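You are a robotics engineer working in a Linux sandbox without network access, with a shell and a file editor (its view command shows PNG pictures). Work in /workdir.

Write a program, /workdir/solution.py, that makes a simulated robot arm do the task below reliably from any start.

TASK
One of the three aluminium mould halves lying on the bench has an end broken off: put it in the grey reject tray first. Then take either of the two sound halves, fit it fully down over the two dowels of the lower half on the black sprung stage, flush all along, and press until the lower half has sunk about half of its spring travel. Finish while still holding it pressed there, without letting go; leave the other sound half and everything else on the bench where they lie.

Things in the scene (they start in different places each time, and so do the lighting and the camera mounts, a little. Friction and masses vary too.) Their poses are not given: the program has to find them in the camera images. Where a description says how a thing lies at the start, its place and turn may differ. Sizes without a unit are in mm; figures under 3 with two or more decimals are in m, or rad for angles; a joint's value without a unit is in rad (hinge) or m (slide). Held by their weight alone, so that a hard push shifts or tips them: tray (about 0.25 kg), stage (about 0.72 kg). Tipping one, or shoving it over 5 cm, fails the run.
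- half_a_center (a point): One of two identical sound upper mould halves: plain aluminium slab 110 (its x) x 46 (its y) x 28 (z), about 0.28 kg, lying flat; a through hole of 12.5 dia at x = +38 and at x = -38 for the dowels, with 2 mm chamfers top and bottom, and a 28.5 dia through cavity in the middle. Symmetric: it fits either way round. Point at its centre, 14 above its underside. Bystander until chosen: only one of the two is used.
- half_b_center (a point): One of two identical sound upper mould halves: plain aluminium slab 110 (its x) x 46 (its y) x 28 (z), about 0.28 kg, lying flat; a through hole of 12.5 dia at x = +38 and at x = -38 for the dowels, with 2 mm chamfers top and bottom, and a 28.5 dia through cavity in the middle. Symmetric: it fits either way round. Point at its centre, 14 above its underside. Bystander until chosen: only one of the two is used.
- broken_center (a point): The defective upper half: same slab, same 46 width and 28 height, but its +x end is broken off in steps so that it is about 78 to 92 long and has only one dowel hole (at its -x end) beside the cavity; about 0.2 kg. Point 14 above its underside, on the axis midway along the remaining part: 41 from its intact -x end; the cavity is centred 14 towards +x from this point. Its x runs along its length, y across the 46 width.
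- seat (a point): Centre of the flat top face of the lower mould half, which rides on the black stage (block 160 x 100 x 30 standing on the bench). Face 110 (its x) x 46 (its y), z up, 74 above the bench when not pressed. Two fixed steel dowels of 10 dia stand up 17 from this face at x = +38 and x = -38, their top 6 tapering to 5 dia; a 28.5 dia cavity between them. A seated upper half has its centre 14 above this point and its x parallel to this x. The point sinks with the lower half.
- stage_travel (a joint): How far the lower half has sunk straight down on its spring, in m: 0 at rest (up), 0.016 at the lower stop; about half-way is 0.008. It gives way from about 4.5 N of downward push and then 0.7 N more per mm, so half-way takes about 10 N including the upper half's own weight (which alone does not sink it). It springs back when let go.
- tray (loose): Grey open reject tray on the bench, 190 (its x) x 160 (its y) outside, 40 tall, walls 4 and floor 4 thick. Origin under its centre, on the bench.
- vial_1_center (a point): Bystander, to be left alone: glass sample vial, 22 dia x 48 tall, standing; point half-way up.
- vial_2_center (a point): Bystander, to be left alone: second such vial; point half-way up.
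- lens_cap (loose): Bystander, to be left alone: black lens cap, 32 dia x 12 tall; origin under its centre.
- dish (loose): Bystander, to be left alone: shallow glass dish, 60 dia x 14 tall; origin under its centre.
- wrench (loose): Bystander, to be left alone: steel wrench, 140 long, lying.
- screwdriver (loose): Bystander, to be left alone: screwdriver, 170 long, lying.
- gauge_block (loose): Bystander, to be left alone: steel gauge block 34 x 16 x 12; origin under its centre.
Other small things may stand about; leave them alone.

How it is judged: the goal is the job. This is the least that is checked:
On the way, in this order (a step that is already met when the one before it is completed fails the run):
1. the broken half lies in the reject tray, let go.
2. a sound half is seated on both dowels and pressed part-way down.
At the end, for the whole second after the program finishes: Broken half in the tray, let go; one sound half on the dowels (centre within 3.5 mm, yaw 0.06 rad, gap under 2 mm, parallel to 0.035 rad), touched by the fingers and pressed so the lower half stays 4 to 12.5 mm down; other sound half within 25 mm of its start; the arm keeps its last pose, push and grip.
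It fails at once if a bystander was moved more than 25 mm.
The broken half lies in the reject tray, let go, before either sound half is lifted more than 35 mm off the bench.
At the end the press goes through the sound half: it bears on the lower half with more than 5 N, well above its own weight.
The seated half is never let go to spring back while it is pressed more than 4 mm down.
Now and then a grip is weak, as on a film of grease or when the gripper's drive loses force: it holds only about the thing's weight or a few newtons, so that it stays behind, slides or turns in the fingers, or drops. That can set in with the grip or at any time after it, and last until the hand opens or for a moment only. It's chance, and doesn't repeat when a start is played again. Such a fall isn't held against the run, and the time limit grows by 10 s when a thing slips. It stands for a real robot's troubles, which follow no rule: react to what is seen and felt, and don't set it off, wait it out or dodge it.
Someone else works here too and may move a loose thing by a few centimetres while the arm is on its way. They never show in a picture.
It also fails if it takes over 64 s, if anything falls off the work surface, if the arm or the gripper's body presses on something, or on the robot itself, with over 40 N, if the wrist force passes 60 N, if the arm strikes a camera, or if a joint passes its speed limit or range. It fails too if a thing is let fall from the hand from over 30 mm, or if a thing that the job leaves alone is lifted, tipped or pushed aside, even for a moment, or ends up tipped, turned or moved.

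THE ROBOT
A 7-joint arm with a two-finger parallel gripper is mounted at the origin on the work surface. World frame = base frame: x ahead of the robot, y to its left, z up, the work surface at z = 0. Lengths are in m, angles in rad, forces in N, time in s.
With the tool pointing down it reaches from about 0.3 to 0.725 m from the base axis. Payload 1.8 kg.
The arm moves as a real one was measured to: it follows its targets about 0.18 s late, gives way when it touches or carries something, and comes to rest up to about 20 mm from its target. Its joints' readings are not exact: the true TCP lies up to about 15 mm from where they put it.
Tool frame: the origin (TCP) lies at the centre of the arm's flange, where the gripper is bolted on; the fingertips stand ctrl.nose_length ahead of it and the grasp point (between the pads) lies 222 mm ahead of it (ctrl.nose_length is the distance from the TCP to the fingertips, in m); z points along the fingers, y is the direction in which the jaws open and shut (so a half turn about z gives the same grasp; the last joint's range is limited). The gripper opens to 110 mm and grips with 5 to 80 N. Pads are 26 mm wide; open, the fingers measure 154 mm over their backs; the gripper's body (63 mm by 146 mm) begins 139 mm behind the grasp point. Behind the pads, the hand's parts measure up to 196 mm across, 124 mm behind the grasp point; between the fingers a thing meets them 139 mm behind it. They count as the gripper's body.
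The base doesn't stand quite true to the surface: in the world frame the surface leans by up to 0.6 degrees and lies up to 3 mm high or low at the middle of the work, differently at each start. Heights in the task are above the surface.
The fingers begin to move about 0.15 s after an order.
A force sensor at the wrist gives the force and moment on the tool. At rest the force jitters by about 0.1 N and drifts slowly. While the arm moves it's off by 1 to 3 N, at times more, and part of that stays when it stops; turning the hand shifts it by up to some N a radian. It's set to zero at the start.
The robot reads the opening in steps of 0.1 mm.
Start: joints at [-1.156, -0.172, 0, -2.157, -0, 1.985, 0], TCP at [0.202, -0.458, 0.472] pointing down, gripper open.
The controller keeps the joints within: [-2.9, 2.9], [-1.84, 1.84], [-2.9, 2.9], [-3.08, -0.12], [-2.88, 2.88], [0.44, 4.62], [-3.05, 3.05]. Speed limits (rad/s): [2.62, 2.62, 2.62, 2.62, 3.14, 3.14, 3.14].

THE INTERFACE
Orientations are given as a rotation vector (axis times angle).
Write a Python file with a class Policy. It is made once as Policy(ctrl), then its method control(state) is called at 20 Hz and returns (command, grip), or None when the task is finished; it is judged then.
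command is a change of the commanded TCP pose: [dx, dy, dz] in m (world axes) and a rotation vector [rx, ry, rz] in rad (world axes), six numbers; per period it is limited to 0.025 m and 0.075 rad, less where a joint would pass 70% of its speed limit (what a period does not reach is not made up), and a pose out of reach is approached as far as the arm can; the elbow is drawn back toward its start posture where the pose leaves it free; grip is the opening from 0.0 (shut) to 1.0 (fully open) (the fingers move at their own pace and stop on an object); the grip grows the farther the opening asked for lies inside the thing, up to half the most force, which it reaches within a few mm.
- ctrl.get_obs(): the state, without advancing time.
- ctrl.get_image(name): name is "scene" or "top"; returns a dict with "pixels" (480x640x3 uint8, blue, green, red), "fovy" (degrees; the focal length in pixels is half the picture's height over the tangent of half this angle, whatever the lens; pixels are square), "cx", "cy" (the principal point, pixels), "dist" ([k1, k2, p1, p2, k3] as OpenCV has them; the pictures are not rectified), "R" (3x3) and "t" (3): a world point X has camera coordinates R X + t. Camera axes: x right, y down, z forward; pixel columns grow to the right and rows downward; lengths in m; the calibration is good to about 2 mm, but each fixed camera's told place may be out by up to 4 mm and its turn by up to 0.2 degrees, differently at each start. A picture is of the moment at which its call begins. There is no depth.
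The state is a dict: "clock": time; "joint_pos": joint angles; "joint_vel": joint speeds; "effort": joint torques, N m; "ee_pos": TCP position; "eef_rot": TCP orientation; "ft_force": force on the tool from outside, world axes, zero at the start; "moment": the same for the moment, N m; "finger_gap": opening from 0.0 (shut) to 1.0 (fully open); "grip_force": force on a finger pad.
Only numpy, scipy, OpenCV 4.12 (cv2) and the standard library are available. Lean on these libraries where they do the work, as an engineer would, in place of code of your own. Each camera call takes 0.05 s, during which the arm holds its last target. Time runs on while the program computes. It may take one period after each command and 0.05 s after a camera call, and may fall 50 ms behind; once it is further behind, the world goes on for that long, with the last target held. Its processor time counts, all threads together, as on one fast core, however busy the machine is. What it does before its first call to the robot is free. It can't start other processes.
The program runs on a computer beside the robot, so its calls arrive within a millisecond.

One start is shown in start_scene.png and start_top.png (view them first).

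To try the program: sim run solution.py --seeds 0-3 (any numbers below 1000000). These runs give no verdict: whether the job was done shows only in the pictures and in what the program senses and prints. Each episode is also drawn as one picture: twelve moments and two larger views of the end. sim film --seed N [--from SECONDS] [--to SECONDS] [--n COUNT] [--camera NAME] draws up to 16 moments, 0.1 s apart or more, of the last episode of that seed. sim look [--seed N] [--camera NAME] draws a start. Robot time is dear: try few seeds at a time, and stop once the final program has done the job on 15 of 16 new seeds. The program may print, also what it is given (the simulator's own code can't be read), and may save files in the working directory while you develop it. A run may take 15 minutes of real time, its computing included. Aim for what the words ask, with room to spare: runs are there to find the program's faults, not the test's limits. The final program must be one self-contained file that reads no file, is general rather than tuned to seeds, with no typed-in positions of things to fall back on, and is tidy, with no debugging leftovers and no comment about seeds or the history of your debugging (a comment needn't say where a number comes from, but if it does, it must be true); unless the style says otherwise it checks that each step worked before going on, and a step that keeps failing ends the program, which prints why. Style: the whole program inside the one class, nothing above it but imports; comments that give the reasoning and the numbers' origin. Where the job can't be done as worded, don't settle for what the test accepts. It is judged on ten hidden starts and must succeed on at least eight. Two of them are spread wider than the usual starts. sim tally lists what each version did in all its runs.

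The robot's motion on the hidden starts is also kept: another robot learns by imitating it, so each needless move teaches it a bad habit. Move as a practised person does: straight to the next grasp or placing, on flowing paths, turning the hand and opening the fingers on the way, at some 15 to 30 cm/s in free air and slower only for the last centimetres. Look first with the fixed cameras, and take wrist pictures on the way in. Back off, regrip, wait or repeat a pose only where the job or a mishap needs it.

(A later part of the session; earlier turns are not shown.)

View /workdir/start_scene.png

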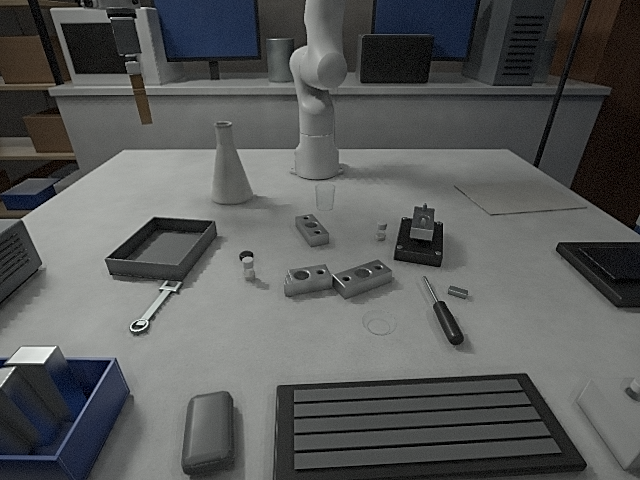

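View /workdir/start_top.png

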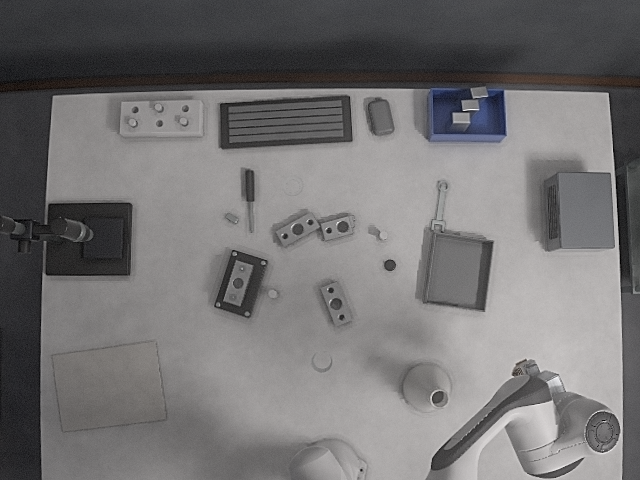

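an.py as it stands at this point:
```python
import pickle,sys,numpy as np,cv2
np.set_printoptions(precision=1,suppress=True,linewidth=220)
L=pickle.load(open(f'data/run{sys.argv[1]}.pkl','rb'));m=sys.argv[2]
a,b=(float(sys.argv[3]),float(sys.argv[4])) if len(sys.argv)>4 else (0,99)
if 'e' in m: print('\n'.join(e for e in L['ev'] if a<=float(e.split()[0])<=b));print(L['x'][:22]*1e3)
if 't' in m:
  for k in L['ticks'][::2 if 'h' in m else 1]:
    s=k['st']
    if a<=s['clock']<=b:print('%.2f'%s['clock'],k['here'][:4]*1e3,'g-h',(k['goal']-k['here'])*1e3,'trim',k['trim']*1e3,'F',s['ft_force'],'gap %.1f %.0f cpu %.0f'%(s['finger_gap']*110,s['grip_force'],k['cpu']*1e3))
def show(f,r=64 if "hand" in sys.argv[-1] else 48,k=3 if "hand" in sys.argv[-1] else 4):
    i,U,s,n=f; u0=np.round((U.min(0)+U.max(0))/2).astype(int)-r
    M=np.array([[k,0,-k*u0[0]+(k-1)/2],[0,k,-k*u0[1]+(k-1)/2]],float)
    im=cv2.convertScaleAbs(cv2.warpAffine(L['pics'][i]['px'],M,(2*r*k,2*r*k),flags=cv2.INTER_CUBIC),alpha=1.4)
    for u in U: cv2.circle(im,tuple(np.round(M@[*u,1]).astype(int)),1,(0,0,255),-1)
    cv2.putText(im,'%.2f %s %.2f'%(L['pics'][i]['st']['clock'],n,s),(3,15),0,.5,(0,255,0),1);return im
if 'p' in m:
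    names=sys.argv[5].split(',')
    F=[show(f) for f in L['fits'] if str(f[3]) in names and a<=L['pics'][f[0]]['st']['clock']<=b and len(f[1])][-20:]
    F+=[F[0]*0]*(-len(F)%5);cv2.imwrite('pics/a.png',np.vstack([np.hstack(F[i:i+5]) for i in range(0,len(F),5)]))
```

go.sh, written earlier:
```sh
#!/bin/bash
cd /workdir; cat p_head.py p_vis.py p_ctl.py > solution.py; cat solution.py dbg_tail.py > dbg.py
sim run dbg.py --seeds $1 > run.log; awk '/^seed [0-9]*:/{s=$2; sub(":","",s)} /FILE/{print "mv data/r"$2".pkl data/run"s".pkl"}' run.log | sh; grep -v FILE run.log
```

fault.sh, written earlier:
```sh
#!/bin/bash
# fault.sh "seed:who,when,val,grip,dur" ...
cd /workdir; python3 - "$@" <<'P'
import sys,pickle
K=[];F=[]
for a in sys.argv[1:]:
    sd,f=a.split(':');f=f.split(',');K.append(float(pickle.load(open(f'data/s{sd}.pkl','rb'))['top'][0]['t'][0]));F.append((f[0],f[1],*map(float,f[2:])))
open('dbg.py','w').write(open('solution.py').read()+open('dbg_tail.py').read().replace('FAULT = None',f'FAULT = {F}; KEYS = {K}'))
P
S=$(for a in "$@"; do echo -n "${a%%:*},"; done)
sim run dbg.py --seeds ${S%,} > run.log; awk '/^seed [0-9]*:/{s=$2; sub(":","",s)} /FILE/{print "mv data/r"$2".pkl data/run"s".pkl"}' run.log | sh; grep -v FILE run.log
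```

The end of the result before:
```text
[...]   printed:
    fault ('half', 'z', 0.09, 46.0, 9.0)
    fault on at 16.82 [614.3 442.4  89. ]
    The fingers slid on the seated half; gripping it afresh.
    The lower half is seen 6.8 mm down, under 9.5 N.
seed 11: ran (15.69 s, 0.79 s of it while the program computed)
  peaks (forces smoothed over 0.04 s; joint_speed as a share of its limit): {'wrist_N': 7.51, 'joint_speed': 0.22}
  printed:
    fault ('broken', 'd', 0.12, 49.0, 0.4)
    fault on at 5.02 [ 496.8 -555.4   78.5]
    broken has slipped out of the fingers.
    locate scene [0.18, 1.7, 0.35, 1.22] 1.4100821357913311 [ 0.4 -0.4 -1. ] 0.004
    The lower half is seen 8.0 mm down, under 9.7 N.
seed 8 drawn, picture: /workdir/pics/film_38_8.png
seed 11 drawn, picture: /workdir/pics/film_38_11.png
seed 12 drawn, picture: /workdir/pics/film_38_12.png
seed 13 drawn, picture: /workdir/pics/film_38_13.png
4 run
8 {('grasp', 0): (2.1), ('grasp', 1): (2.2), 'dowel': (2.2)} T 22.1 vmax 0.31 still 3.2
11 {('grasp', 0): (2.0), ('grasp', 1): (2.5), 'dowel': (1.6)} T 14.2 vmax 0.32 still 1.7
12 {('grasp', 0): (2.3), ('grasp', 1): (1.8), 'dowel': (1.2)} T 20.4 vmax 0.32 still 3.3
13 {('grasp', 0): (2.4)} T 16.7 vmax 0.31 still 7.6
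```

```bash
cd /workdir; python3 an.py 13 e 4.5 9; python3 an.py 13 th 5 8.5; python3 -c "
import pickle,cv2,numpy as np
L=pickle.load(open('data/run13.pkl','rb'));print(L['pics'][3]['x'][28:].round(3))
P=[p for p in L['pics'] if p['name']=='scene' and 5.6<p['st']['clock']<8.5][:6]
o=[cv2.resize(cv2.convertScaleAbs(p['px'][150:340,200:440],alpha=1.4),None,fx=2.5,fy=2.5,interpolation=cv2.INTER_CUBIC) for p in P];print([p['st']['clock'] for p in P])
cv2.imwrite('pics/a.png',np.vstack([np.hstack(o[:3]),np.hstack(o[3:6])]))"
```

View /workdir/pics/a.png

```text
4.55 see 10 top hand [ 0.2 -0.4] score 1.75 / 0.00 surp 0.49 
4.80 see 11 scene hand [0.2 0.6 2.7] score 1.85 / 0.00 surp 1.03 
4.80 see 11 scene broken [ 0.4  0.  -9.4] score 1.02 / 0.97 surp 0.88 
5.05 see 12 scene hand [0.  0.4 0. ] score 1.86 / 0.00 surp 0.67 
5.05 see 12 scene broken [ 0.   0.  -9.4] score 1.04 / 0.97 surp 0.78 
6.05 see 13 top hand [ 0.5 -0.7] score 1.77 / 0.00 surp 0.86 
6.30 see 14 scene hand [ 0.2  0.4 -2.8] score 1.83 / 0.00 surp 0.80 
6.30 see 14 scene tray [-0.5  2.5 21. ] score 0.83 / 0.82 surp 0.72 
6.30 see 14 scene held [   4.8 -132.5] score 0.47 / 0.00 surp 10.18 [-0.1 -0.   0.7 -0.  -2.7 -0. ]
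6.55 see 15 scene hand [-0.2  0.2  0. ] score 1.86 / 0.00 surp 0.49 
6.55 see 15 scene tray [-0.5  1.5 18.8] score 0.82 / 0.82 surp 0.45 
6.55 see 15 scene held [ -15.4 -139. ] score 0.56 / 0.00 surp 6.03 [-0.  -0.   0.8 -0.  -2.8 -0. ]
6.80 see 16 top hand [0. 0.] score 1.69 / 0.00 surp 0.00 
7.50 see 17 scene broken [-12.3  -2.3 119.9] score 1.33 / 1.33 surp 0.34 
7.71 see 18 scene hand [0.2 0.2 0. ] score 1.73 / 0.00 surp 0.45 
7.71 see 18 scene broken [-7.2 -1.4 27.2] score 1.69 / 1.33 surp 4.81 
7.96 see 19 scene hand [0.2 0.  0. ] score 1.74 / 0.00 surp 0.32 
7.96 see 19 scene broken [ -9.1   7.3 167.7] score 1.63 / 1.33 surp 15.03 
8.21 see 20 top hand [0.  0.7] score 1.66 / 0.00 surp 0.72 
8.46 see 21 scene hand [ 0.   0.7 -3.2] score 1.75 / 0.00 surp 1.06 
8.71 see 22 scene hand [-0.3  0.9 -3.4] score 1.69 / 0.00 surp 1.19 
8.96 see 23 top hand [-0.4  1. ] score 1.69 / 0.00 surp 1.15 
[ 1.9  5.9  7.1 -2.7 17.2  8.1 -0.   3.  -1.6 -0.2 -2.  -2.9 -1.9 -0.9  0.6  1.8  0.8  1.9  5.3  3.2 -6.8  1.2]
5.05 [ 642.3  -56.4   46.4 -416.7] g-h [  0.2   2.4 -37.6  -5.5   5.4   9.3] trim [ 0.8  0.5  5.5 -1.  -0.2  1.9] F [ 0.2 -0.7  0.9] gap 62.0 0 cpu 62
5.15 [ 640.9  -55.4   35.3 -415.6] g-h [  1.5   1.3 -26.6  -6.5   3.1   8.5] trim [ 0.9  0.6  5.4 -1.1  0.2  2.7] F [1.6 0.4 0.7] gap 62.0 0 cpu 5
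5.25 [ 640.5  -54.9   24.2 -416.3] g-h [  1.9   0.8 -15.5  -5.8   0.8   5.8] trim [ 1.   0.7  5.4 -1.2  0.4  3.4] F [-0.1  1.1 -0.4] gap 62.0 0 cpu 4
5.35 [ 640.1  -55.    14.4 -419.3] g-h [ 2.3  1.  -5.6 -2.9 -2.6  2.2] trim [ 1.2  0.8  5.6 -1.3  0.3  3.6] F [ 0.3 -0.9 -0.1] gap 62.0 0 cpu 2
5.45 [ 640.3  -55.1    8.7 -423.6] g-h [ 2.1  1.1 -0.   1.4 -6.  -0.8] trim [ 1.4  0.9  5.7 -1.  -0.3  3.5] F [-0.2  0.6 -0.8] gap 62.0 0 cpu 4
5.55 [ 640.7  -55.5    7.7 -425.7] g-h [ 1.7  1.4  1.   3.6 -6.8 -0.5] trim [ 1.6  1.   5.9 -0.6 -1.1  3.3] F [ 0.4 -0.4  0.2] gap 62.0 0 cpu 3
5.65 [ 642.   -55.1    8.4 -425.3] g-h [ 0.4  1.1 70.9  3.1 -3.2  1.1] trim [ 1.6  1.   5.9 -0.5 -1.5  3.4] F [-0.2 -0.3 -1.8] gap 43.6 40 cpu 7
5.75 [ 642.6  -54.2    8.3 -424.5] g-h [-0.2  0.1 71.   2.4 -1.1  1.5] trim [ 1.6  1.   5.9 -0.3 -1.7  3.5] F [ 0.5 -0.3 -0.8] gap 43.6 40 cpu 2
5.85 [ 642.6  -53.5    8.4 -423.3] g-h [-0.2 -0.6 70.9  1.2 -1.1  0.4] trim [ 1.5  1.   5.9 -0.1 -1.8  3.5] F [ 0.3  0.4 -0.1] gap 46.5 0 cpu 3
5.95 [ 642.9  -52.7   10.8 -422.9] g-h [-0.4 -1.4 68.6  0.7 -0.5 -2.6] trim [ 1.5  0.8  5.9 -0.  -1.9  3.3] F [-0.2  0.2  0.1] gap 47.8 0 cpu 2
6.10 [ 643.7  -52.6   26.1 -423.4] g-h [-144.6  638.1   53.2 -414.4   -2.1   -6.6] trim [ 1.4  0.5  5.5  0.1 -2.4  2.1] F [ 1.   0.1 -0.2] gap 48.0 0 cpu 4
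6.20 [ 645.4  -53.4   42.1 -423.7] g-h [-146.2  639.    37.2 -414.1   -0.2   -4.9] trim [ 1.1  0.4  5.2  0.3 -2.7  1.3] F [1.7 0.2 0.3] gap 48.0 0 cpu 2
6.40 [ 643.8  -44.7   76.3 -425.7] g-h [-144.2  631.3    3.1 -412.1    8.4    2.2] trim [ 0.7  0.5  4.4  0.5 -1.7  1.2] F [1.8 0.1 2.7] gap 48.0 0 cpu 4
6.55 [ 639.7  -25.9   85.2 -440.1] g-h [-139.9  613.1   -5.9 -397.7   12.6    5.7] trim [0.3 0.8 3.7 0.2 0.1 1.7] F [ 2.4 -2.2  1. ] gap 48.0 0 cpu 104
6.65 [ 632.6    2.1   82.9 -456.5] g-h [-132.7  585.1   -3.5 -381.3    5.8    6.8] trim [0.2 1.  3.3 0.1 0.8 2.2] F [ 0.4 -1.2 -0.6] gap 48.0 0 cpu 6
6.80 [ 621.4   62.1   76.9 -493.2] g-h [-121.5  525.1    2.4 -344.6   -0.6    3.3] trim [0.2 1.1 3.5 0.1 0.9 2.5] F [ 2.7 -0.5  0.1] gap 39.4 0 cpu 29
6.90 [ 613.7  105.8   75.1 -512.9] g-h [-23.2  76.    4.2 -61.6  -3.4   0.9] trim [0.3 1.  3.9 0.  0.8 2.5] F [-0.8  1.2 -0.6] gap 31.2 0 cpu 4
7.00 [ 605.4  147.4   75.6 -542.3] g-h [-14.9  34.4   3.7 -32.1  -3.7   0.4] trim [ 0.2  0.7  4.3 -0.3  0.6  2.4] F [ 1.9 -1.3 -0.9] gap 30.1 0 cpu 0
7.10 [ 597.   182.2   77.8 -555.9] g-h [ -6.5  -0.4   1.5 -18.5  -3.8   2.5] trim [-0.   0.7  4.6 -1.6  0.4  2.5] F [-0.7  2.1 -1.2] gap 53.2 0 cpu 4
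7.20 [ 591.4  195.5   80.7 -555. ] g-h [ -0.9 -13.8  -1.4 -19.4  -4.1   3.9] trim [-0.2 -0.   4.6 -3.2  0.1  2.7] F [-0.5  1.9  0.7] gap 60.9 0 cpu 2
7.30 [ 589.1  192.3   82.2 -565.9] g-h [  1.4 -10.5  -2.9  -8.5  -1.2   3.8] trim [-0.1 -0.8  4.3 -4.4  0.   3.1] F [-0.1  0.8  0.8] gap 61.9 0 cpu 0
7.40 [ 588.9  184.1   81.8 -575.8] g-h [ 1.6 -2.3 -2.5  1.4  0.9  3.1] trim [ 0.1 -1.3  4.  -4.5  0.2  3.3] F [ 0.2 -0.5  0.7] gap 62.0 0 cpu 3
7.76 [ 589.5  176.    79.3 -579.2] g-h [-211.2   60.2    0.3  440.    -2.4    3.1] trim [ 0.3 -0.   4.  -3.4 -0.3  4.2] F [0.6 0.2 0.6] gap 62.0 0 cpu 2
7.86 [ 589.6  176.5   79.3 -577.9] g-h [-211.4   59.7    0.4  438.8   -2.1    2.5] trim [ 0.4  0.6  4.  -3.1 -0.5  4.6] F [0.4 0.4 0.3] gap 62.0 0 cpu 2
8.01 [ 585.6  183.1   78.1 -557.1] g-h [-207.3   52.9    1.6  418.1   -0.2   -4.5] trim [ 0.5  0.8  4.2 -3.3 -0.5  4.2] F [ 1.2  0.  -0.2] gap 62.0 0 cpu 3
8.11 [ 576.1  187.4   77.2 -529.8] g-h [-197.9   48.5    2.5  390.8   -2.    -7.7] trim [ 0.6  0.7  4.4 -3.3 -0.6  3.5] F [ 1.5  0.3 -0. ] gap 62.0 0 cpu 4
8.26 [ 546.3  195.1   76.9 -460. ] g-h [-168.1   41.3    2.7  320.9   -6.7   -8.5] trim [ 0.8  0.7  5.  -3.4 -1.5  2. ] F [ 0.5  0.7 -0.6] gap 62.0 0 cpu 4
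8.36 [ 522.8  200.9   78.7 -414.1] g-h [-144.5   35.4    1.   275.    -8.3   -5.9] trim [ 0.8  0.9  5.2 -3.4 -2.3  1.2] F [ 0.5  1.9 -0.8] gap 62.0 0 cpu 2
[ 0.474 -0.329 -0.161  0.416  0.277  1.326  0.658 -0.006 -0.415  0.452
  0.038  1.643  0.517 -0.061  1.894]
[6.25, 6.5, 7.45, 7.6583, 7.9083, 8.4083]
```

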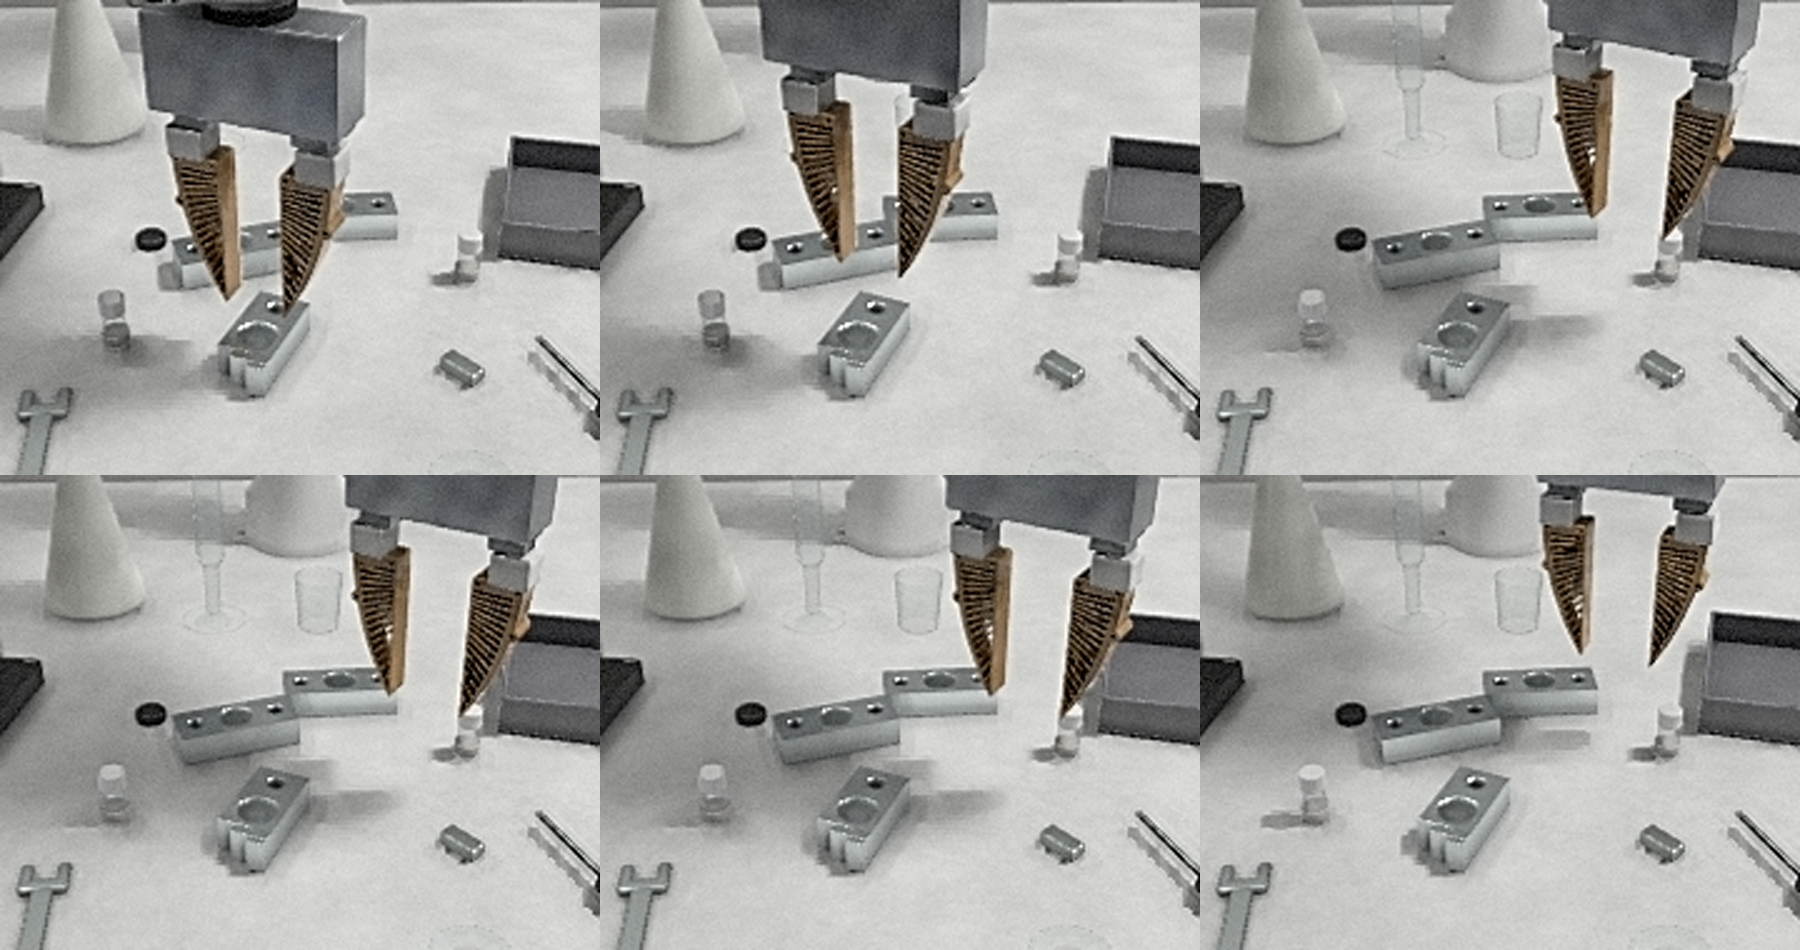

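```bash
cd /workdir; cat > rp.py <<'E'
import pickle,numpy as np,cv2,solution
from types import SimpleNamespace as NS
np.set_printoptions(precision=3,suppress=True,linewidth=200)
def at(L,i):
    p=L['pics'][i];c=NS(nose_length=.2413,get_obs=lambda:p['st'],get_image=lambda n:dict(p['cam'],pixels=p['px']))
    P=solution.Policy(c);P.state=p['st'];P.x=p['x'].copy();P.cov=p['cov'].copy();P.in_hand=p['in_hand'];P.holding=p['holding'];P.placed=list(p['placed']);P.locked={'top','scene'}
    if P.holding:P.shapes['held']=P.shapes[P.holding]
    return P,P.picture(p['name'])
E
python3 - <<'E'
from rp import *
L=pickle.load(open('data/run13.pkl','rb'))
for i in(12,13,14,15,16,17):print(i,L['pics'][i]['x'][34:37])
P,pic=at(L,17);P.x[34:37]=L['pics'][16]['x'][34:37]
for r in((.003,.03),(.008,.12),(.02,.3)):print(P.match_body(pic,'broken',*r)[1:])
for f in P.find_halves(pic,['stage','half_a','half_b'])[:5]:print(f)
E
```

```text
12 [ 0.641 -0.035 -0.418]
13 [ 0.641 -0.035 -0.422]
14 [ 0.641 -0.035 -0.422]
15 [ 0.641 -0.035 -0.422]
16 [ 0.641 -0.035 -0.422]
17 [ 0.383  0.092 -3.414]
(array([0.001, 0.002, 0.   ]), 0.6665304378517527)
(array([0.001, 0.002, 0.   ]), 0.6665304378517527)
(array([0.001, 0.002, 0.   ]), 0.6665304378517527)
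namespace(strength=np.float32(0.42706984), cavity=array([0.448, 0.17 ]), yaw=np.float64(2.7925268031909276), second_hole=np.float32(-0.28841704))
namespace(strength=np.float32(0.27993512), cavity=array([0.57, 0.31]), yaw=np.float64(1.4835298641951802), second_hole=np.float32(-0.09841985))
namespace(strength=np.float32(0.266235), cavity=array([0.354, 0.376]), yaw=np.float64(2.7052603405912112), second_hole=np.float32(-0.103562914))
namespace(strength=np.float32(0.25216895), cavity=array([0.4  , 0.086]), yaw=np.float64(-3.141592653589793), second_hole=np.float32(0.3490413))
namespace(strength=np.float32(0.24592704), cavity=array([0.384, 0.086]), yaw=np.float64(-3.141592653589793), second_hole=np.float32(0.46057153))
```

```bash
cd /workdir; python3 - <<'E'
from rp import *
L=pickle.load(open('data/run13.pkl','rb'));o=[]
for i in(9,12,14,15,17,21):
    P,pic=at(L,i);P.x[34:37]=L['pics'][16]['x'][34:37];P.placed=['stage','tray','half_a','half_b','broken']
    print(i,P.match_body(pic,'broken',.003,.03)[1:])
    runs,_,_,seen=P.body_edges(pic,'broken');U=P.project(pic,P.middles(runs),P.x)[seen];u0=np.round(U.mean(0)).astype(int)-30;k=7
    M=np.array([[k,0,-k*u0[0]+3],[0,k,-k*u0[1]+3]],float);im=cv2.convertScaleAbs(cv2.warpAffine(L['pics'][i]['px'],M,(420,420),flags=2),alpha=1.4)
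    for u in U:cv2.circle(im,tuple(np.round(M@[*u,1]).astype(int)),1,(0,0,255),-1)
    o.append(im)
cv2.imwrite('pics/a.png',np.vstack([np.hstack(o[:3]),np.hstack(o[3:6])]))
E
```

View /workdir/pics/a.png

```text
9 (array([0.   , 0.001, 0.009]), 1.0092900150611313)
12 (array([0., 0., 0.]), 1.0369260898295247)
14 (array([0.001, 0.002, 0.   ]), 1.02926865907001)
15 (array([0.001, 0.002, 0.009]), 1.055019658655062)
17 (array([0.001, 0.002, 0.   ]), 0.6665304378517527)
21 (array([0.001, 0.002, 0.009]), 0.999586724820061)
```

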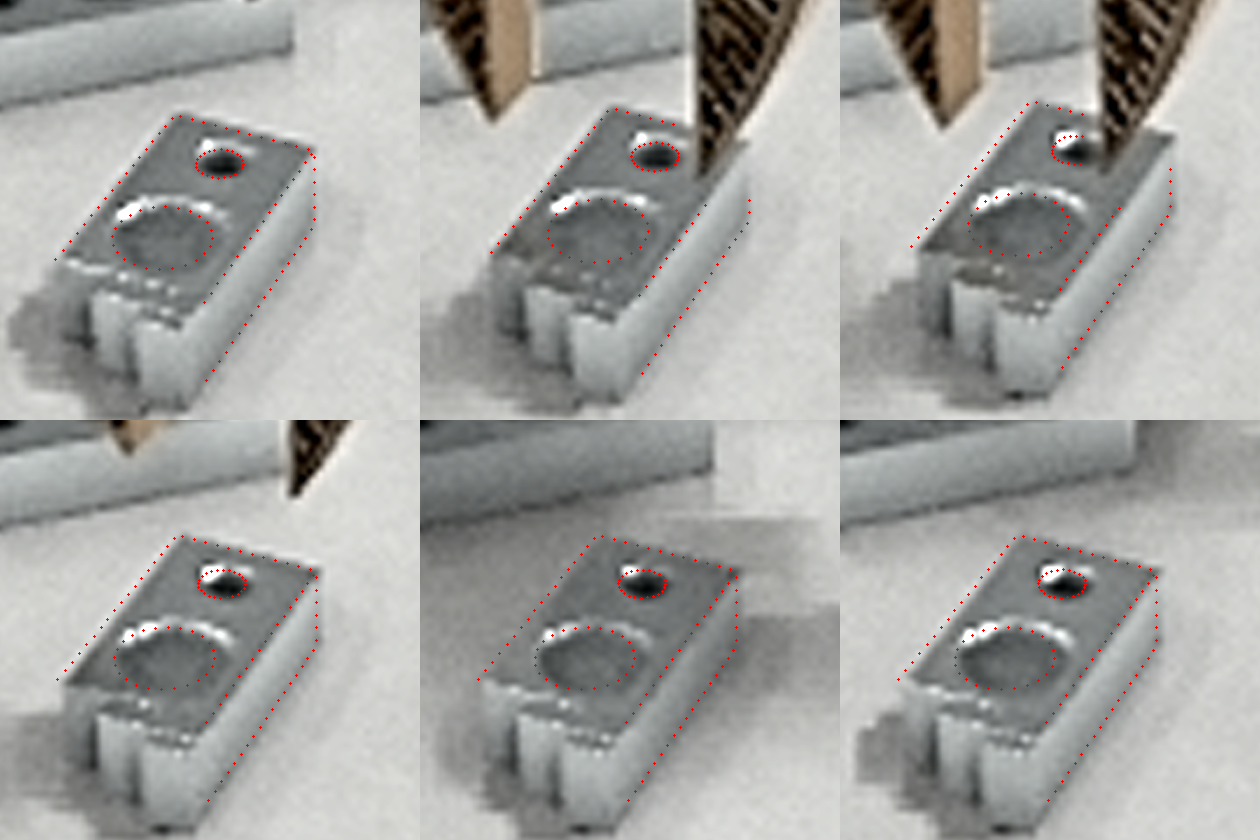

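```bash
cd /workdir && cat -n solution.py | sed -n 1,520p
```

```bash
cd /workdir && cat -n solution.py | sed -n 520,1100p
```

```bash
cd /workdir && cat dbg_tail.py fault.sh go.sh an.py rp.py ed.py; ls; ls data
```

```text
     1	import itertools
     2	from types import SimpleNamespace
     3	
     4	import cv2
     5	import numpy as np
     6	from scipy.spatial.transform import Rotation
     7	
     8	
     9	class Policy:
    10	    """Puts the broken mould half in the tray, then fits a sound half on the dowels and presses it.
    11	
    12	    Cameras, joint readings and bench are each some mm off, together far more than the 5.7 mm within
    13	    which a chamfered hole catches a dowel's tip. So one Kalman filter estimates all these errors along
    14	    with the poses of the things, from edges fitted in both cameras while the arm is on its way.
    15	    The job is written as generators that yield once per control period. Units are m, rad, N and s.
    16	    """
    17	
    18	    # From the task description.
    19	    HALF = np.array([0.110, 0.046, 0.028])
    20	    HOLE_X, SEAT_Z, DOWEL, TRAY_FLOOR, VIAL_HEIGHT, JAW = 0.038, 0.074, 0.017, 0.004, 0.048, 0.110
    21	    PRELOAD, SPRING, HALF_TRAVEL, HALF_WEIGHT = 4.5, 700.0, 0.008, 0.28 * 9.81
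    22	
    23	    # Measured in the pictures: the lower half's thickness; a finger's outline as (thickness, distance
    24	    # from the tip) and its half width; the gripper's body; the dark cap on top of the wrist.
    25	    LOWER_THICK = 0.024
    26	    FINGER = np.array([[0.0005, 0.001], [0.012, 0.024], [0.0235, 0.052], [0.034, 0.079], [0.039, 0.119], [0, 0.119]])
    27	    FINGER_HALF_WIDTH = 0.0122
    28	    BODY = ([-0.024, -0.072, 0.006], [0.024, 0.072, 0.0765])
    29	    CAP_RADIUS, CAP_HEIGHT = 0.0335, 0.180
    30	
    31	    # A spring-and-friction model that reproduces the arm's recorded free motion, and the measured
    32	    # lag of each of the hand's coords behind the plan. The servo's gains were tuned on this model.
    33	    JOINT_STIFFNESS, TOOL_STIFFNESS = [40, 30, 50, 25, 35, 25, 10], [600] * 3 + [13] * 3
    34	    FRICTION = np.array([0.85, 1.15, 0.6, 1.6, 0.8, 0.5, 0.45])
    35	    LAG = np.array([0.29, 0.23, 0.285, 0.25, 0.25, 0.25])
    36	
    37	    # Peak speed, acceleration and turning speed of a stroke.
    38	    SPEED, ACCEL, SPIN = 0.30, 1.0, 1.0
    39	    # The fingertips grip this far above a half's underside: clear of the bench and of the lower half.
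    40	    TIP_HEIGHT = 0.009
    41	    # Openings: 8 mm of play on each side of a half; and far enough inside it for the full grip force.
    42	    OPEN, SHUT = 0.062, 0.030
    43	    # The hand's coords other than its height.
    44	    LEVEL = [0, 1, 3, 4, 5]
    45	
    46	    # Layout of the vector that holds everything unknown: joint offsets; a small turn and shift per
    47	    # camera; the bench's height and slopes; a small shift and turn of the half in the hand; and
    48	    # x, y and yaw of each thing.
    49	    SLOT = {"joints": slice(0, 7), "top": slice(7, 13), "scene": slice(13, 19), "bench": slice(19, 22),
    50	            "held": slice(22, 28), "stage": slice(28, 31), "tray": slice(31, 34),
    51	            "broken": slice(34, 37), "half_a": slice(37, 40), "half_b": slice(40, 43)}
    52	    HALVES = ("broken", "half_a", "half_b")
    53	    UNKNOWN = [0.05, 0.05, 0.5]
    54	
    55	    def __init__(self, ctrl):
    56	        cv2.setNumThreads(1)
    57	        self.ctrl, self.nose = ctrl, ctrl.nose_length
    58	        self.shapes = self.make_shapes()
    59	        # Spreads at the start: about half the limits that the task gives. The joints' are not given;
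    60	        # the wrist was seen to be out by a degree or so.
    61	        camera = [0.002] * 3 + [0.0025] * 3
    62	        sigma = [0.008] * 4 + [0.018] * 3 + camera * 2 + [0.002, 0.005, 0.005] + [0] * 6 + self.UNKNOWN * 5
    63	        self.x, self.cov = np.zeros(len(sigma)), np.diag(np.square(sigma))
    64	        self.placed, self.raised, self.clarity, self.grasp_yaw, self.vials = [], {}, {}, {}, []
    65	        self.holding, self.in_hand, self.empty_hand = None, np.eye(4), np.zeros(6)
    66	        self.locked, self.in_sight, self.looks, self.next_look = set(), False, 0, 0.0
    67	        self.goal, self.strokes, self.opening, self.touching = np.zeros(6), [], self.JAW, False
    68	        self.misread, self.trim = np.zeros((2, 6))
    69	        self.state = self.sent = self.history = None
    70	        self.steps = self.job()
    71	
    72	    def control(self, state):
    73	        self.state = state
    74	        if self.sent is None:
    75	            self.sent = self.links(state["joint_pos"])[-1]
    76	            self.goal = self.coords(self.sent)
    77	            self.history = [(state["clock"], *self.goal)]
    78	        try:
    79	            next(self.steps)
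    80	        except StopIteration:
    81	            return None
    82	        except RuntimeError as reason:
    83	            print(f"Giving up: {reason}.")
    84	            return None
    85	        return self.servo(), self.opening / self.JAW
    86	
    87	    # ---------------------------------------------------------------- the job
    88	
    89	    def job(self):
    90	        self.survey()
    91	        sound = self.choose()
    92	        for _ in self.tries(4, "the broken half could not be brought to the tray"):
    93	            yield from self.pick("broken")
    94	            if (yield from self.discard(sound)):
    95	                break
    96	            yield from self.find_dropped()
    97	            if self.raised["broken"] == self.TRAY_FLOOR:
    98	                break
    99	        # Once touched, the same sound half must be used: the other has to stay where it lies.
   100	        for _ in self.tries(4, "the sound half kept slipping out of the fingers"):
   101	            yield from self.pick(sound)
   102	            if (yield from self.assemble()):
   103	                return
   104	            yield from self.find_dropped()
   105	
   106	    @staticmethod
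   107	    def tries(count, reason):
   108	        """A loop's attempts; running out of them ends the program."""
   109	        yield from range(count)
   110	        raise RuntimeError(reason)
   111	
   112	    def survey(self):
   113	        """Find everything in the top view, then in the scene view, which ties the two cameras together."""
   114	        top, scene = self.picture("top", 2), self.picture("scene", 2)
   115	        # A black block with a bright slab on it; a plain grey rectangle.
   116	        for name, height, patches in (("stage", 0.04, [(0.16, 0.1, 0), (0.11, 0.046, 1)]),
   117	                                      ("tray", 0.03, [(0.19, 0.16, 0)])):
   118	            likeness, place = self.find_pattern(top, height, patches)
   119	            if likeness < 0.35:
   120	                raise RuntimeError(f"the {name} is not in sight")
   121	            self.forget(name, place, self.UNKNOWN)
   122	            self.placed.append(name)
   123	        halves = self.find_halves(top, self.placed)[:3]
   124	        if len(halves) < 3:
   125	            raise RuntimeError("fewer than three halves are in sight")
   126	        # The broken half is the one that lacks its second dowel hole.
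   127	        for name, found in zip(self.HALVES, sorted(halves, key=lambda half: half.second_hole)):
   128	            self.place_half(name, found)
   129	            self.placed.append(name)
   130	        for name in self.placed:
   131	            self.see_body(top, name, 0.012, 0.15)
   132	        # The cameras may disagree by 2 cm, but the first thing seen in both settles most of that.
   133	        for name in ("stage", *self.HALVES, "tray"):
   134	            self.see_body(scene, name, 0.022 if name == "stage" else 0.008, 0.03)
   135	        self.vials = self.find_vials(top)
   136	        self.see_hand(top)
   137	        self.state = self.ctrl.get_obs()
   138	
   139	    def choose(self):
   140	        """Pick the sound half, and the way round for both grasps: room for the fingers first, then least motion."""
   141	        tray, stage = self.grasp_goal("tray"), self.grasp_goal("stage")
   142	        plans = []
   143	        for name in self.HALVES[1:]:
   144	            cramped = max(0.068 - self.finger_room(name, 0), 0)
   145	            for first, second in itertools.product(self.grasps("broken"), self.grasps(name)):
   146	                # The first way is long, so turning on it costs little time.
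   147	                turning = (0.4 * abs(first[3] - self.goal[3]) + abs(second[3] - first[3])
   148	                           + min(abs(last[3] - second[3]) for last in self.grasps("stage")))
   149	                way = self.apart(tray, second) + self.apart(second, stage)
   150	                plans.append((30 * cramped + way + 0.15 * turning, name, first[3], second[3]))
   151	        _, name, first, second = min(plans)
   152	        self.grasp_yaw = {"broken": first, name: second}
   153	        return name
   154	
   155	    def pick(self, name):
   156	        """Go to a half and grip it across its width."""
   157	        for _ in self.tries(4, f"no grip could be had on {name}"):
   158	            self.opening = self.OPEN
   159	            yield from self.travel(name, lambda: self.grasp_goal(name), hover=0.055, slack=0.007)
   160	            if (yield from self.straddle(name)) and (yield from self.grip(name)):
   161	                return
   162	            print(f"Missed {name}; trying again.")
   163	
   164	    def straddle(self, name):
   165	        """Lower the open fingers round a half. False if it moves away or they land on something."""
   166	        # A finger is 20 mm thick at a vial's height. Beside a close neighbour the hand opens less
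   167	        # and, if that is not enough, grips a little off centre.
   168	        along = max((0, 0.008, -0.008, 0.016, -0.016), key=lambda shift: min(self.finger_room(name, shift), 0.052))
   169	        self.opening = np.clip(2 * (self.finger_room(name, along) - 0.024), 0.056, self.OPEN)
   170	        goal = self.grasp_goal(name, along)
   171	        self.steer(goal, self.LEVEL)
   172	        self.go_height(goal[2], 0.8)
   173	        rest, deadline = self.force()[2], self.now() + 2.5
   174	        while self.now() < deadline:
   175	            if self.here()[2] > goal[2] + 0.035:
   176	                self.look(name)
   177	            goal, here = self.grasp_goal(name, along), self.here()
   178	            if self.force()[2] - rest > 6:
   179	                self.stop_at_height(here[2] + 0.003)
   180	                # So low, it is the bench that the tips have met, and the half is between them.
   181	                return here[2] < goal[2] + 0.008
   182	            if self.apart(goal, self.goal) > 0.006:
   183	                self.stop_at_height(here[2])
   184	                return False
   185	            # The fingers take 0.15 s to start, in which the hand comes down the last millimetres.
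   186	            if here[2] < goal[2] + 0.003:
   187	                return True
   188	            self.steer(goal, self.LEVEL)
   189	            yield
   190	        return False
   191	
   192	    def grip(self, name):
   193	        """Shut the fingers. True if they stop at the half's width and squeeze it firmly."""
   194	        self.opening, self.empty_hand = self.SHUT, self.wrench()
   195	        yield from self.wait(0.2)
   196	        self.touching = True
   197	        yield from self.wait(0.6, lambda: self.state["grip_force"] > 30)
   198	        if abs(self.gap() - self.HALF[1]) > 0.005 or self.state["grip_force"] < 15:
   199	            yield from self.release()
   200	            return False
   201	        # The pads centre and square the half; along the pads and in height it stays as it lay.
   202	        hand, half = self.pose("hand"), self.pose(name)
   203	        facing = np.sign(hand[:3, 0] @ half[:3, 0])
   204	        self.in_hand = self.offset(0, self.nose + self.TIP_HEIGHT) @ np.diag([facing, -facing, -1, 1])
   205	        self.shapes["held"] = self.shapes[name]
   206	        self.forget("held", 0, [0.02, 0.0004, 0.02, 0.003, 0.1, 0.003])
   207	        ends = [[-0.05, 0, 0], [0.05, 0, 0]]
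   208	        self.update(lambda x: (self.to_world("held", ends, x) - self.to_world(name, ends, x)) @ half[:3, [0, 2]], 3e-4)
   209	        self.placed = [other for other in self.placed if other != name] + ["held"]
   210	        self.holding = name
   211	        self.grasp_yaw.pop(name, None)
   212	        return True
   213	
   214	    def release(self):
   215	        self.opening, self.holding = self.OPEN, None
   216	        self.placed = [name for name in self.placed if name != "held"]
   217	        yield from self.wait(1.0, lambda: self.gap() > 0.054)
   218	        if self.gap() < 0.054:
   219	            raise RuntimeError("the fingers do not open")
   220	
   221	    def discard(self, next_name):
   222	        """Set the broken half down in the middle of the tray and let go. False if it is lost on the way."""
   223	        # It fits in at any yaw, so the hand turns half-way towards its next grasp.
   224	        yaw = self.yaw(self.pose("held")) + (self.grasp_goal(next_name)[3] - self.goal[3]) / 2
   225	
   226	        def aim():
   227	            tray = self.pose("tray")
   228	            turn = self.moved(np.eye(4), np.array([0, 0, self.TRAY_FLOOR, 0, 0, yaw - self.yaw(tray)]))
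   229	            return self.put_goal(tray @ turn)
   230	
   231	        for _ in self.tries(3, "the broken half does not go down into the tray"):
   232	            if not (yield from self.travel("tray", aim, hover=0.045, slack=0.015)):
   233	                return False
   234	            floor, rest = aim()[2], self.force()[2]
   235	            self.go_height(floor + 0.007, 0.6)
   236	            # The sensor is up to 3 N off while the arm speeds up or slows down.
   237	            while not (self.lost() or self.here()[2] < floor - 0.005
   238	                       or self.force()[2] - rest > (3 if self.here()[2] < floor + 0.006 else 6)):
   239	                if self.planned()[2] < floor + 0.010:
   240	                    self.goal[2] -= 0.025 * 0.05
   241	                yield
   242	            self.stop_at_height(self.here()[2])
   243	            if self.lost():
   244	                return False
   245	            # Stopped higher than this, it stands on the rim, 36 mm above the floor.
   246	            if self.here()[2] < floor + 0.022:
   247	                self.touching = True
   248	                yield from self.release()
   249	                return True
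   250	
   251	    def assemble(self):
   252	        """Fit the held half over the dowels and press it. False if it is lost on the way."""
   253	        # Distance along the scene camera's line of sight (about world x) is the least sure, so after
   254	        # a second plain try the search goes that way, by about what a hole can catch.
   255	        name, nudges = self.holding, [0, 0, 0.005, -0.005]
   256	        for attempt in self.tries(len(nudges), "the half does not go over the dowels"):
< truncated lines 257-273 >
...0.02, 0])
   274	
   275	    def press(self, seated, on_seat):
   276	        """Lower the half over the dowels to the hand coords seated, and on until the spring is half compressed.
   277	
   278	        Returns "pressed", "blocked" (it stands on the dowels), "slipped" (in the fingers) or "lost".
   279	        """
   280	        self.stop_at_height(self.planned()[2])
   281	        # The load on the lower half is reckoned from what the wrist reads with the half hanging free.
   282	        hanging = [self.empty_hand - [0, 0, self.HALF_WEIGHT, 0, 0, 0]] if on_seat else []
   283	        start = then = self.now()
   284	        seat, depth, checks, blocked_for, steady_for = None, self.HALF_TRAVEL, 0, 0.0, 0.0
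   285	        while self.now() < start + 10:
   286	            dt, then = self.now() - then, self.now()
   287	            if not on_seat and then < start + self.LAG[2]:
   288	                hanging.append(self.wrench())
   289	            zero = np.mean(hanging, axis=0)
   290	            load, height = self.wrench() - zero, self.here()[2] - seated[2]
   291	            # The spring tells how far the lower half has sunk, and with that how far apart the halves are.
   292	            sunk = max(load[2] - self.PRELOAD, 0) / self.SPRING
   293	            apart = height + sunk
   294	            if self.lost():
   295	                return "lost"
   296	            self.touching |= load[2] > 2.5
   297	            # On a dowel's top or taper the halves are 9 to 17 mm apart; the estimate is good to 3.
   298	            if seat is None and load[2] > 4 and apart < 0.005:
   299	                seat = apart
   300	            # Some 3 mm more, and the fingertips would press on the lower half themselves.
   301	            if apart < (-0.006 if seat is None else seat - 0.004):
   302	                yield from self.unload(zero)
   303	                return "slipped"
   304	            if seat is None:
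   305	                # Lean on a taper with no more than 7 N, and let it guide the hand.
   306	                speed = np.clip(0.008 * (7 - load[2]), -0.01, 0.035)
   307	                blocked_for += dt * (load[2] > 5)
   308	                if blocked_for > 1.0:
   309	                    yield from self.unload(zero)
   310	                    return "blocked"
   311	            else:
   312	                # Travel and force each give the depth to a millimetre or so; their mean is better.
   313	                short = depth - (seat - height + sunk) / 2
   314	                speed = np.clip(5 * short, -0.01, 0.03) * (abs(short) > 0.0007)
   315	                steady_for = steady_for + dt if abs(short) < 0.001 else 0.0
   316	                self.lay_flush(load[3:5], dt)
   317	            if steady_for > 0.3:
   318	                seen = self.see_sunk(self.picture("scene"))
   319	                print(f"The lower half is seen {1000 * seen:.1f} mm down, under {load[2]:.1f} N.")
   320	                if abs(seen - self.HALF_TRAVEL) < 0.002 + 0.001 * checks:
   321	                    return "pressed"
   322	                if checks:
   323	                    raise RuntimeError("camera and force disagree about how far the lower half has sunk")
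   324	                depth, checks, steady_for = depth + np.clip((self.HALF_TRAVEL - seen) / 2, -0.002, 0.002), 1, 0.0
   325	            if self.touching:
   326	                self.give_way(load[:2], dt)
   327	            self.goal[2] -= speed * dt
   328	            yield
   329	        raise RuntimeError("the press does not settle")
   330	
   331	    def give_way(self, push, dt):
   332	        """Move with a sideways push beyond the sensor's 1.5 N of error, so the stage is not shoved."""
   333	        size = np.linalg.norm(push)
   334	        x, y = push / max(size, 1e-6) * np.clip(0.004 * (size - 1.5), 0, 0.012) * dt
   335	        radius, bearing = self.goal[:2]
   336	        self.goal[0] += x * np.cos(bearing) + y * np.sin(bearing)
   337	        self.goal[1] += (y * np.cos(bearing) - x * np.sin(bearing)) / radius
   338	
   339	    def lay_flush(self, moment, dt):
   340	        """Rock with a moment, which means that the half bears more on one end or side.
   341	
   342	        Up to 0.12 N m is ignored: that is half a newton of sensor error over the length of the hand.
   343	        """
   344	        size = np.linalg.norm(moment)
   345	        self.goal[[5, 4]] += moment / max(size, 1e-6) * np.clip(0.06 * (size - 0.12), 0, 0.015) * dt
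   346	
   347	    def unload(self, zero):
   348	        """Let the spring up under the hand, so that it does not snap back."""
   349	        self.go_height(self.goal[2] + 0.03, 1.2)
   350	        yield from self.wait(1.6, lambda: (self.wrench() - zero)[2] < self.PRELOAD - 1)
   351	        self.stop_at_height(self.here()[2])
   352	
   353	    def regrip(self, name):
   354	        """Open, and grip the seated half again at the right height."""
   355	        yield from self.release()
   356	        self.raised[name] = self.SEAT_Z
   357	        self.forget(name, self.x[self.SLOT["stage"]], [0.001, 0.001, 0.02])
   358	        goal, self.touching = self.grasp_goal(name), False
   359	        self.steer(goal, [2, *self.LEVEL])
   360	        yield from self.wait(1.5, lambda: not self.strokes and abs(self.here()[2] - goal[2]) < 0.0015)
   361	        return (yield from self.grip(name))
   362	
   363	    def find_dropped(self):
   364	        """Find the half that has slipped out of the fingers, wherever it has come to lie."""
   365	        name, fell = self.holding, self.pose("held")[:2, 3]
   366	        print(f"{name} has slipped out of the fingers.")
   367	        self.halt()
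   368	        yield from self.release()
   369	        self.touching = False
   370	        self.go_height(max(self.goal[2], self.height(name, self.raised.get(name, 0) + 0.075)))
   371	        yield from self.wait(0.3)
   372	        self.placed.append(name)
   373	        if self.locate(self.picture("scene"), name, fell):
   374	            return
   375	        # The top camera sees more, but only with the arm aside. The forearm lies left of the hand.
   376	        bearing = np.arctan2(fell[1], fell[0])
   377	        aside = np.array([0.5, bearing + (0.45 if bearing < 0.4 else -0.65), 0.15, *self.goal[3:]])
   378	        self.go_height(aside[2])
   379	        yield from self.wait(0.3)
   380	        self.steer(aside, [0, 1])
   381	        yield from self.wait(3.0, lambda: self.apart(self.here(), aside) < 0.02)
   382	        if not self.locate(self.picture("top"), name, fell):
   383	            raise RuntimeError(f"{name} is not to be seen lying flat after its fall")
   384	        self.see_body(self.picture("scene"), name, 0.005, 0.05)
   385	
   386	    def locate(self, pic, name, fell):
   387	        """Try the places where a dropped half may lie: where it lay, on the seat, wherever holes show."""
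   388	        others = [other for other in self.placed if other not in (name, "tray")]
   389	        slot, before = self.SLOT[name], self.raised.get(name, 0)
   390	        guesses = [(self.x[slot].copy(), before), (self.x[self.SLOT["stage"]].copy(), self.SEAT_Z)]
   391	        near = [found for found in self.find_halves(pic, others) if np.linalg.norm(found.cavity - fell) < 0.25]
   392	        for found in near[:3]:
   393	            self.place_half(name, found)
   394	            outside = self.off_bodies(self.x[slot][None, None, :2], ["tray"], -0.02).all()
   395	            guesses.append((self.x[slot].copy(), 0 if outside else self.TRAY_FLOOR))
   396	        scored = []
   397	        for place, self.raised[name] in guesses:
   398	            self.forget(name, place, self.UNKNOWN)
   399	            if np.linalg.norm(place[:2] - fell) < 0.25:
   400	                _, amounts, score = self.match_body(pic, name, 0.008, 0.12)
   401	                scored.append((score, place + amounts, self.raised[name]))
   402	        score, place, raised = max(scored, key=lambda guess: guess[0], default=(0, None, None))
   403	        seen = score > 0.7 * self.clarity[pic.name, name]
   404	        print("locate", pic.name, [round(s[0], 2) for s in scored], self.clarity[pic.name, name], place, raised)
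   405	        place, self.raised[name] = (place, raised) if seen else guesses[0]
   406	        self.forget(name, place, self.UNKNOWN)
   407	        if seen:
   408	            self.see_body(pic, name, 0.003, 0.03)
   409	        self.state = self.ctrl.get_obs()
   410	        return seen
   411	
   412	    # ---------------------------------------------------------------- aiming
   413	
   414	    def travel(self, name, aim, hover, slack):
   415	        """Arc over to a thing, following it by sight, and come down to hover above the coords aim() gives.
   416	
   417	        Ends once the hand is lined up within slack, if possible while it is still coming down.
   418	        False if the half in the hand is lost on the way.
   419	        """
   420	        self.touching, self.in_sight = False, False
   421	        goal = aim()
   422	        # Stay 3 cm over the vials, and over the dowels if the way passes near them.
   423	        way = np.linspace(self.goal[:2], goal[:2], 20)
   424	        stage = self.coords(self.pose("stage") @ np.diag([1, -1, -1, 1]))
   425	        near_stage = min(self.apart(point, stage) for point in way) < 0.13
   426	        cruise = self.height(name, 0.03 + (self.SEAT_Z + self.DOWEL if near_stage else self.VIAL_HEIGHT))
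   427	        if self.apart(self.goal, goal) < 0.02:
   428	            cruise = goal[2] + hover
   429	        cruise = max(cruise, goal[2] + hover)
   430	        if cruise > self.goal[2]:
   431	            self.go_height(cruise)
   432	            # A stroke starts gently, so it can begin 3 cm early and still clear what stands beside.
   433	            yield from self.wait(1.5, lambda: self.planned()[2] > cruise - 0.033 or self.lost())
   434	            self.steer(aim(), self.LEVEL)
   435	        else:
   436	            self.go_height(cruise, 0.9 * self.steer(goal, self.LEVEL))
   437	        descending, here, deadline = False, self.here(), self.now() + 9
   438	        while not self.lost():
   439	            if self.now() > deadline:
   440	                raise RuntimeError(f"the hand could not be lined up over {name}")
   441	            self.look(name)
   442	            goal, before, here = aim(), here, self.here()
   443	            self.steer(goal, self.LEVEL)
   444	            if self.apart(self.planned(), goal) < 0.03:
   445	                self.go_height(goal[2] + hover, 0.35 if descending else 0.6)
   446	                descending = True
   447	            # Lined up means now and a moment ahead, not swinging through; an error in yaw counts by
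   448	            # how far it moves the end of a half.
   449	            off = max(self.apart(here, goal), self.apart(3 * here - 2 * before, goal), 0.06 * abs(here[3] - goal[3]))
   450	            if (descending and self.in_sight and "scene" in self.locked and off < slack
   451	                    and -0.004 < here[2] - goal[2] - hover < 0.02):
   452	                return True
   453	            yield
   454	        return False
   455	
   456	    def look(self, name):
   457	        """Four times a second on the way: see the hand, the thing it makes for, and the half it holds."""
   458	        _, bearing, z = self.here()[:3]
   459	        # Higher up or further out, the scene camera sees the fingers against brown shelves.
   460	        if self.now() < self.next_look or z > 0.18 or abs(bearing) > 0.9:
   461	            return
   462	        self.looks += 1
   463	        pic = self.picture("top" if self.looks % 3 == 0 else "scene")
   464	        self.see_hand(pic)
   465	        if pic.name == "scene":
   466	            self.in_sight = self.track(pic, name)
   467	            if self.holding:
   468	                self.see_held(pic)
   469	        self.state = self.ctrl.get_obs()
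   470	        self.next_look = self.now() + 0.19
   471	
   472	    def height(self, name, above):
   473	        """World z at a height over the bench where a thing lies."""
   474	        return self.pose(name)[2, 3] - self.raised.get(name, 0) + above
   475	
   476	    def grasps(self, name, along=0.0):
   477	        """Hand coords for gripping a thing across its width, either way round, square to the bench."""
   478	        goal = self.coords(self.pose(name) @ self.offset(along, self.nose + self.TIP_HEIGHT) @ np.diag([1, -1, -1, 1]))
   479	        options = [goal + [0, 0, 0, turn, 0, 0] for turn in np.pi * np.arange(-2, 3)]
   480	        # The last joint stands at bearing less yaw and has to stay well within its 3.05.
   481	        return [option for option in options if abs(option[1] - option[3]) < 2.5]
   482	
   483	    def grasp_goal(self, name, along=0.0):
   484	        near = self.grasp_yaw.get(name, self.goal[3])
   485	        return min(self.grasps(name, along), key=lambda goal: abs(goal[3] - near))
   486	
   487	    def put_goal(self, target):
   488	        """Hand coords that bring the held half to a pose, or to the same turned end for end."""
   489	        hand = np.linalg.inv(self.pose("held")) @ self.pose("hand")
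   490	        options = [self.coords(target @ np.diag([end, end, 1, 1]) @ hand) for end in (1, -1)]
   491	        return min(options, key=lambda goal: (abs(goal[3] - goal[1]) > 2.6, abs(goal[3] - self.goal[3])))
   492	
   493	    def finger_room(self, name, along):
   494	        """Distance from a half's centre line to the nearest tall thing in the fingers' lane.
   495	
   496	        The broken half is never in the way, since it goes first.
   497	        """
   498	        turns = np.linspace(0, 2 * np.pi, 16)
   499	        points = [vial + 0.011 * np.c_[np.cos(turns), np.sin(turns)] for vial in self.vials]
   500	        points += [self.to_world(other, [run[0] for run in self.shapes[other].runs], self.x)[:, :2]
   501	                   for other in self.placed if other not in (name, "held", "broken")]
   502	        pose = self.pose(name)
   503	        x, y = ((np.vstack(points) - pose[:2, 3]) @ pose[:2, :2]).T
   504	        return np.abs(y[(np.abs(x - along) < 0.018) & (np.abs(y) > 0.025)]).min(initial=0.1)
   505	
   506	    def lost(self):
   507	        """Whether the fingers have shut well past the width of the half they should hold."""
   508	        return self.holding is not None and self.gap() < self.HALF[1] - 0.007
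   509	
   510	    # ---------------------------------------------------------------- moving the arm
   511	
   512	    def now(self):
   513	        return self.state["clock"]
   514	
   515	    def gap(self):
   516	        return self.state["finger_gap"] * self.JAW
   517	
   518	    def force(self):
   519	        return np.array(self.state["ft_force"])
   520
```

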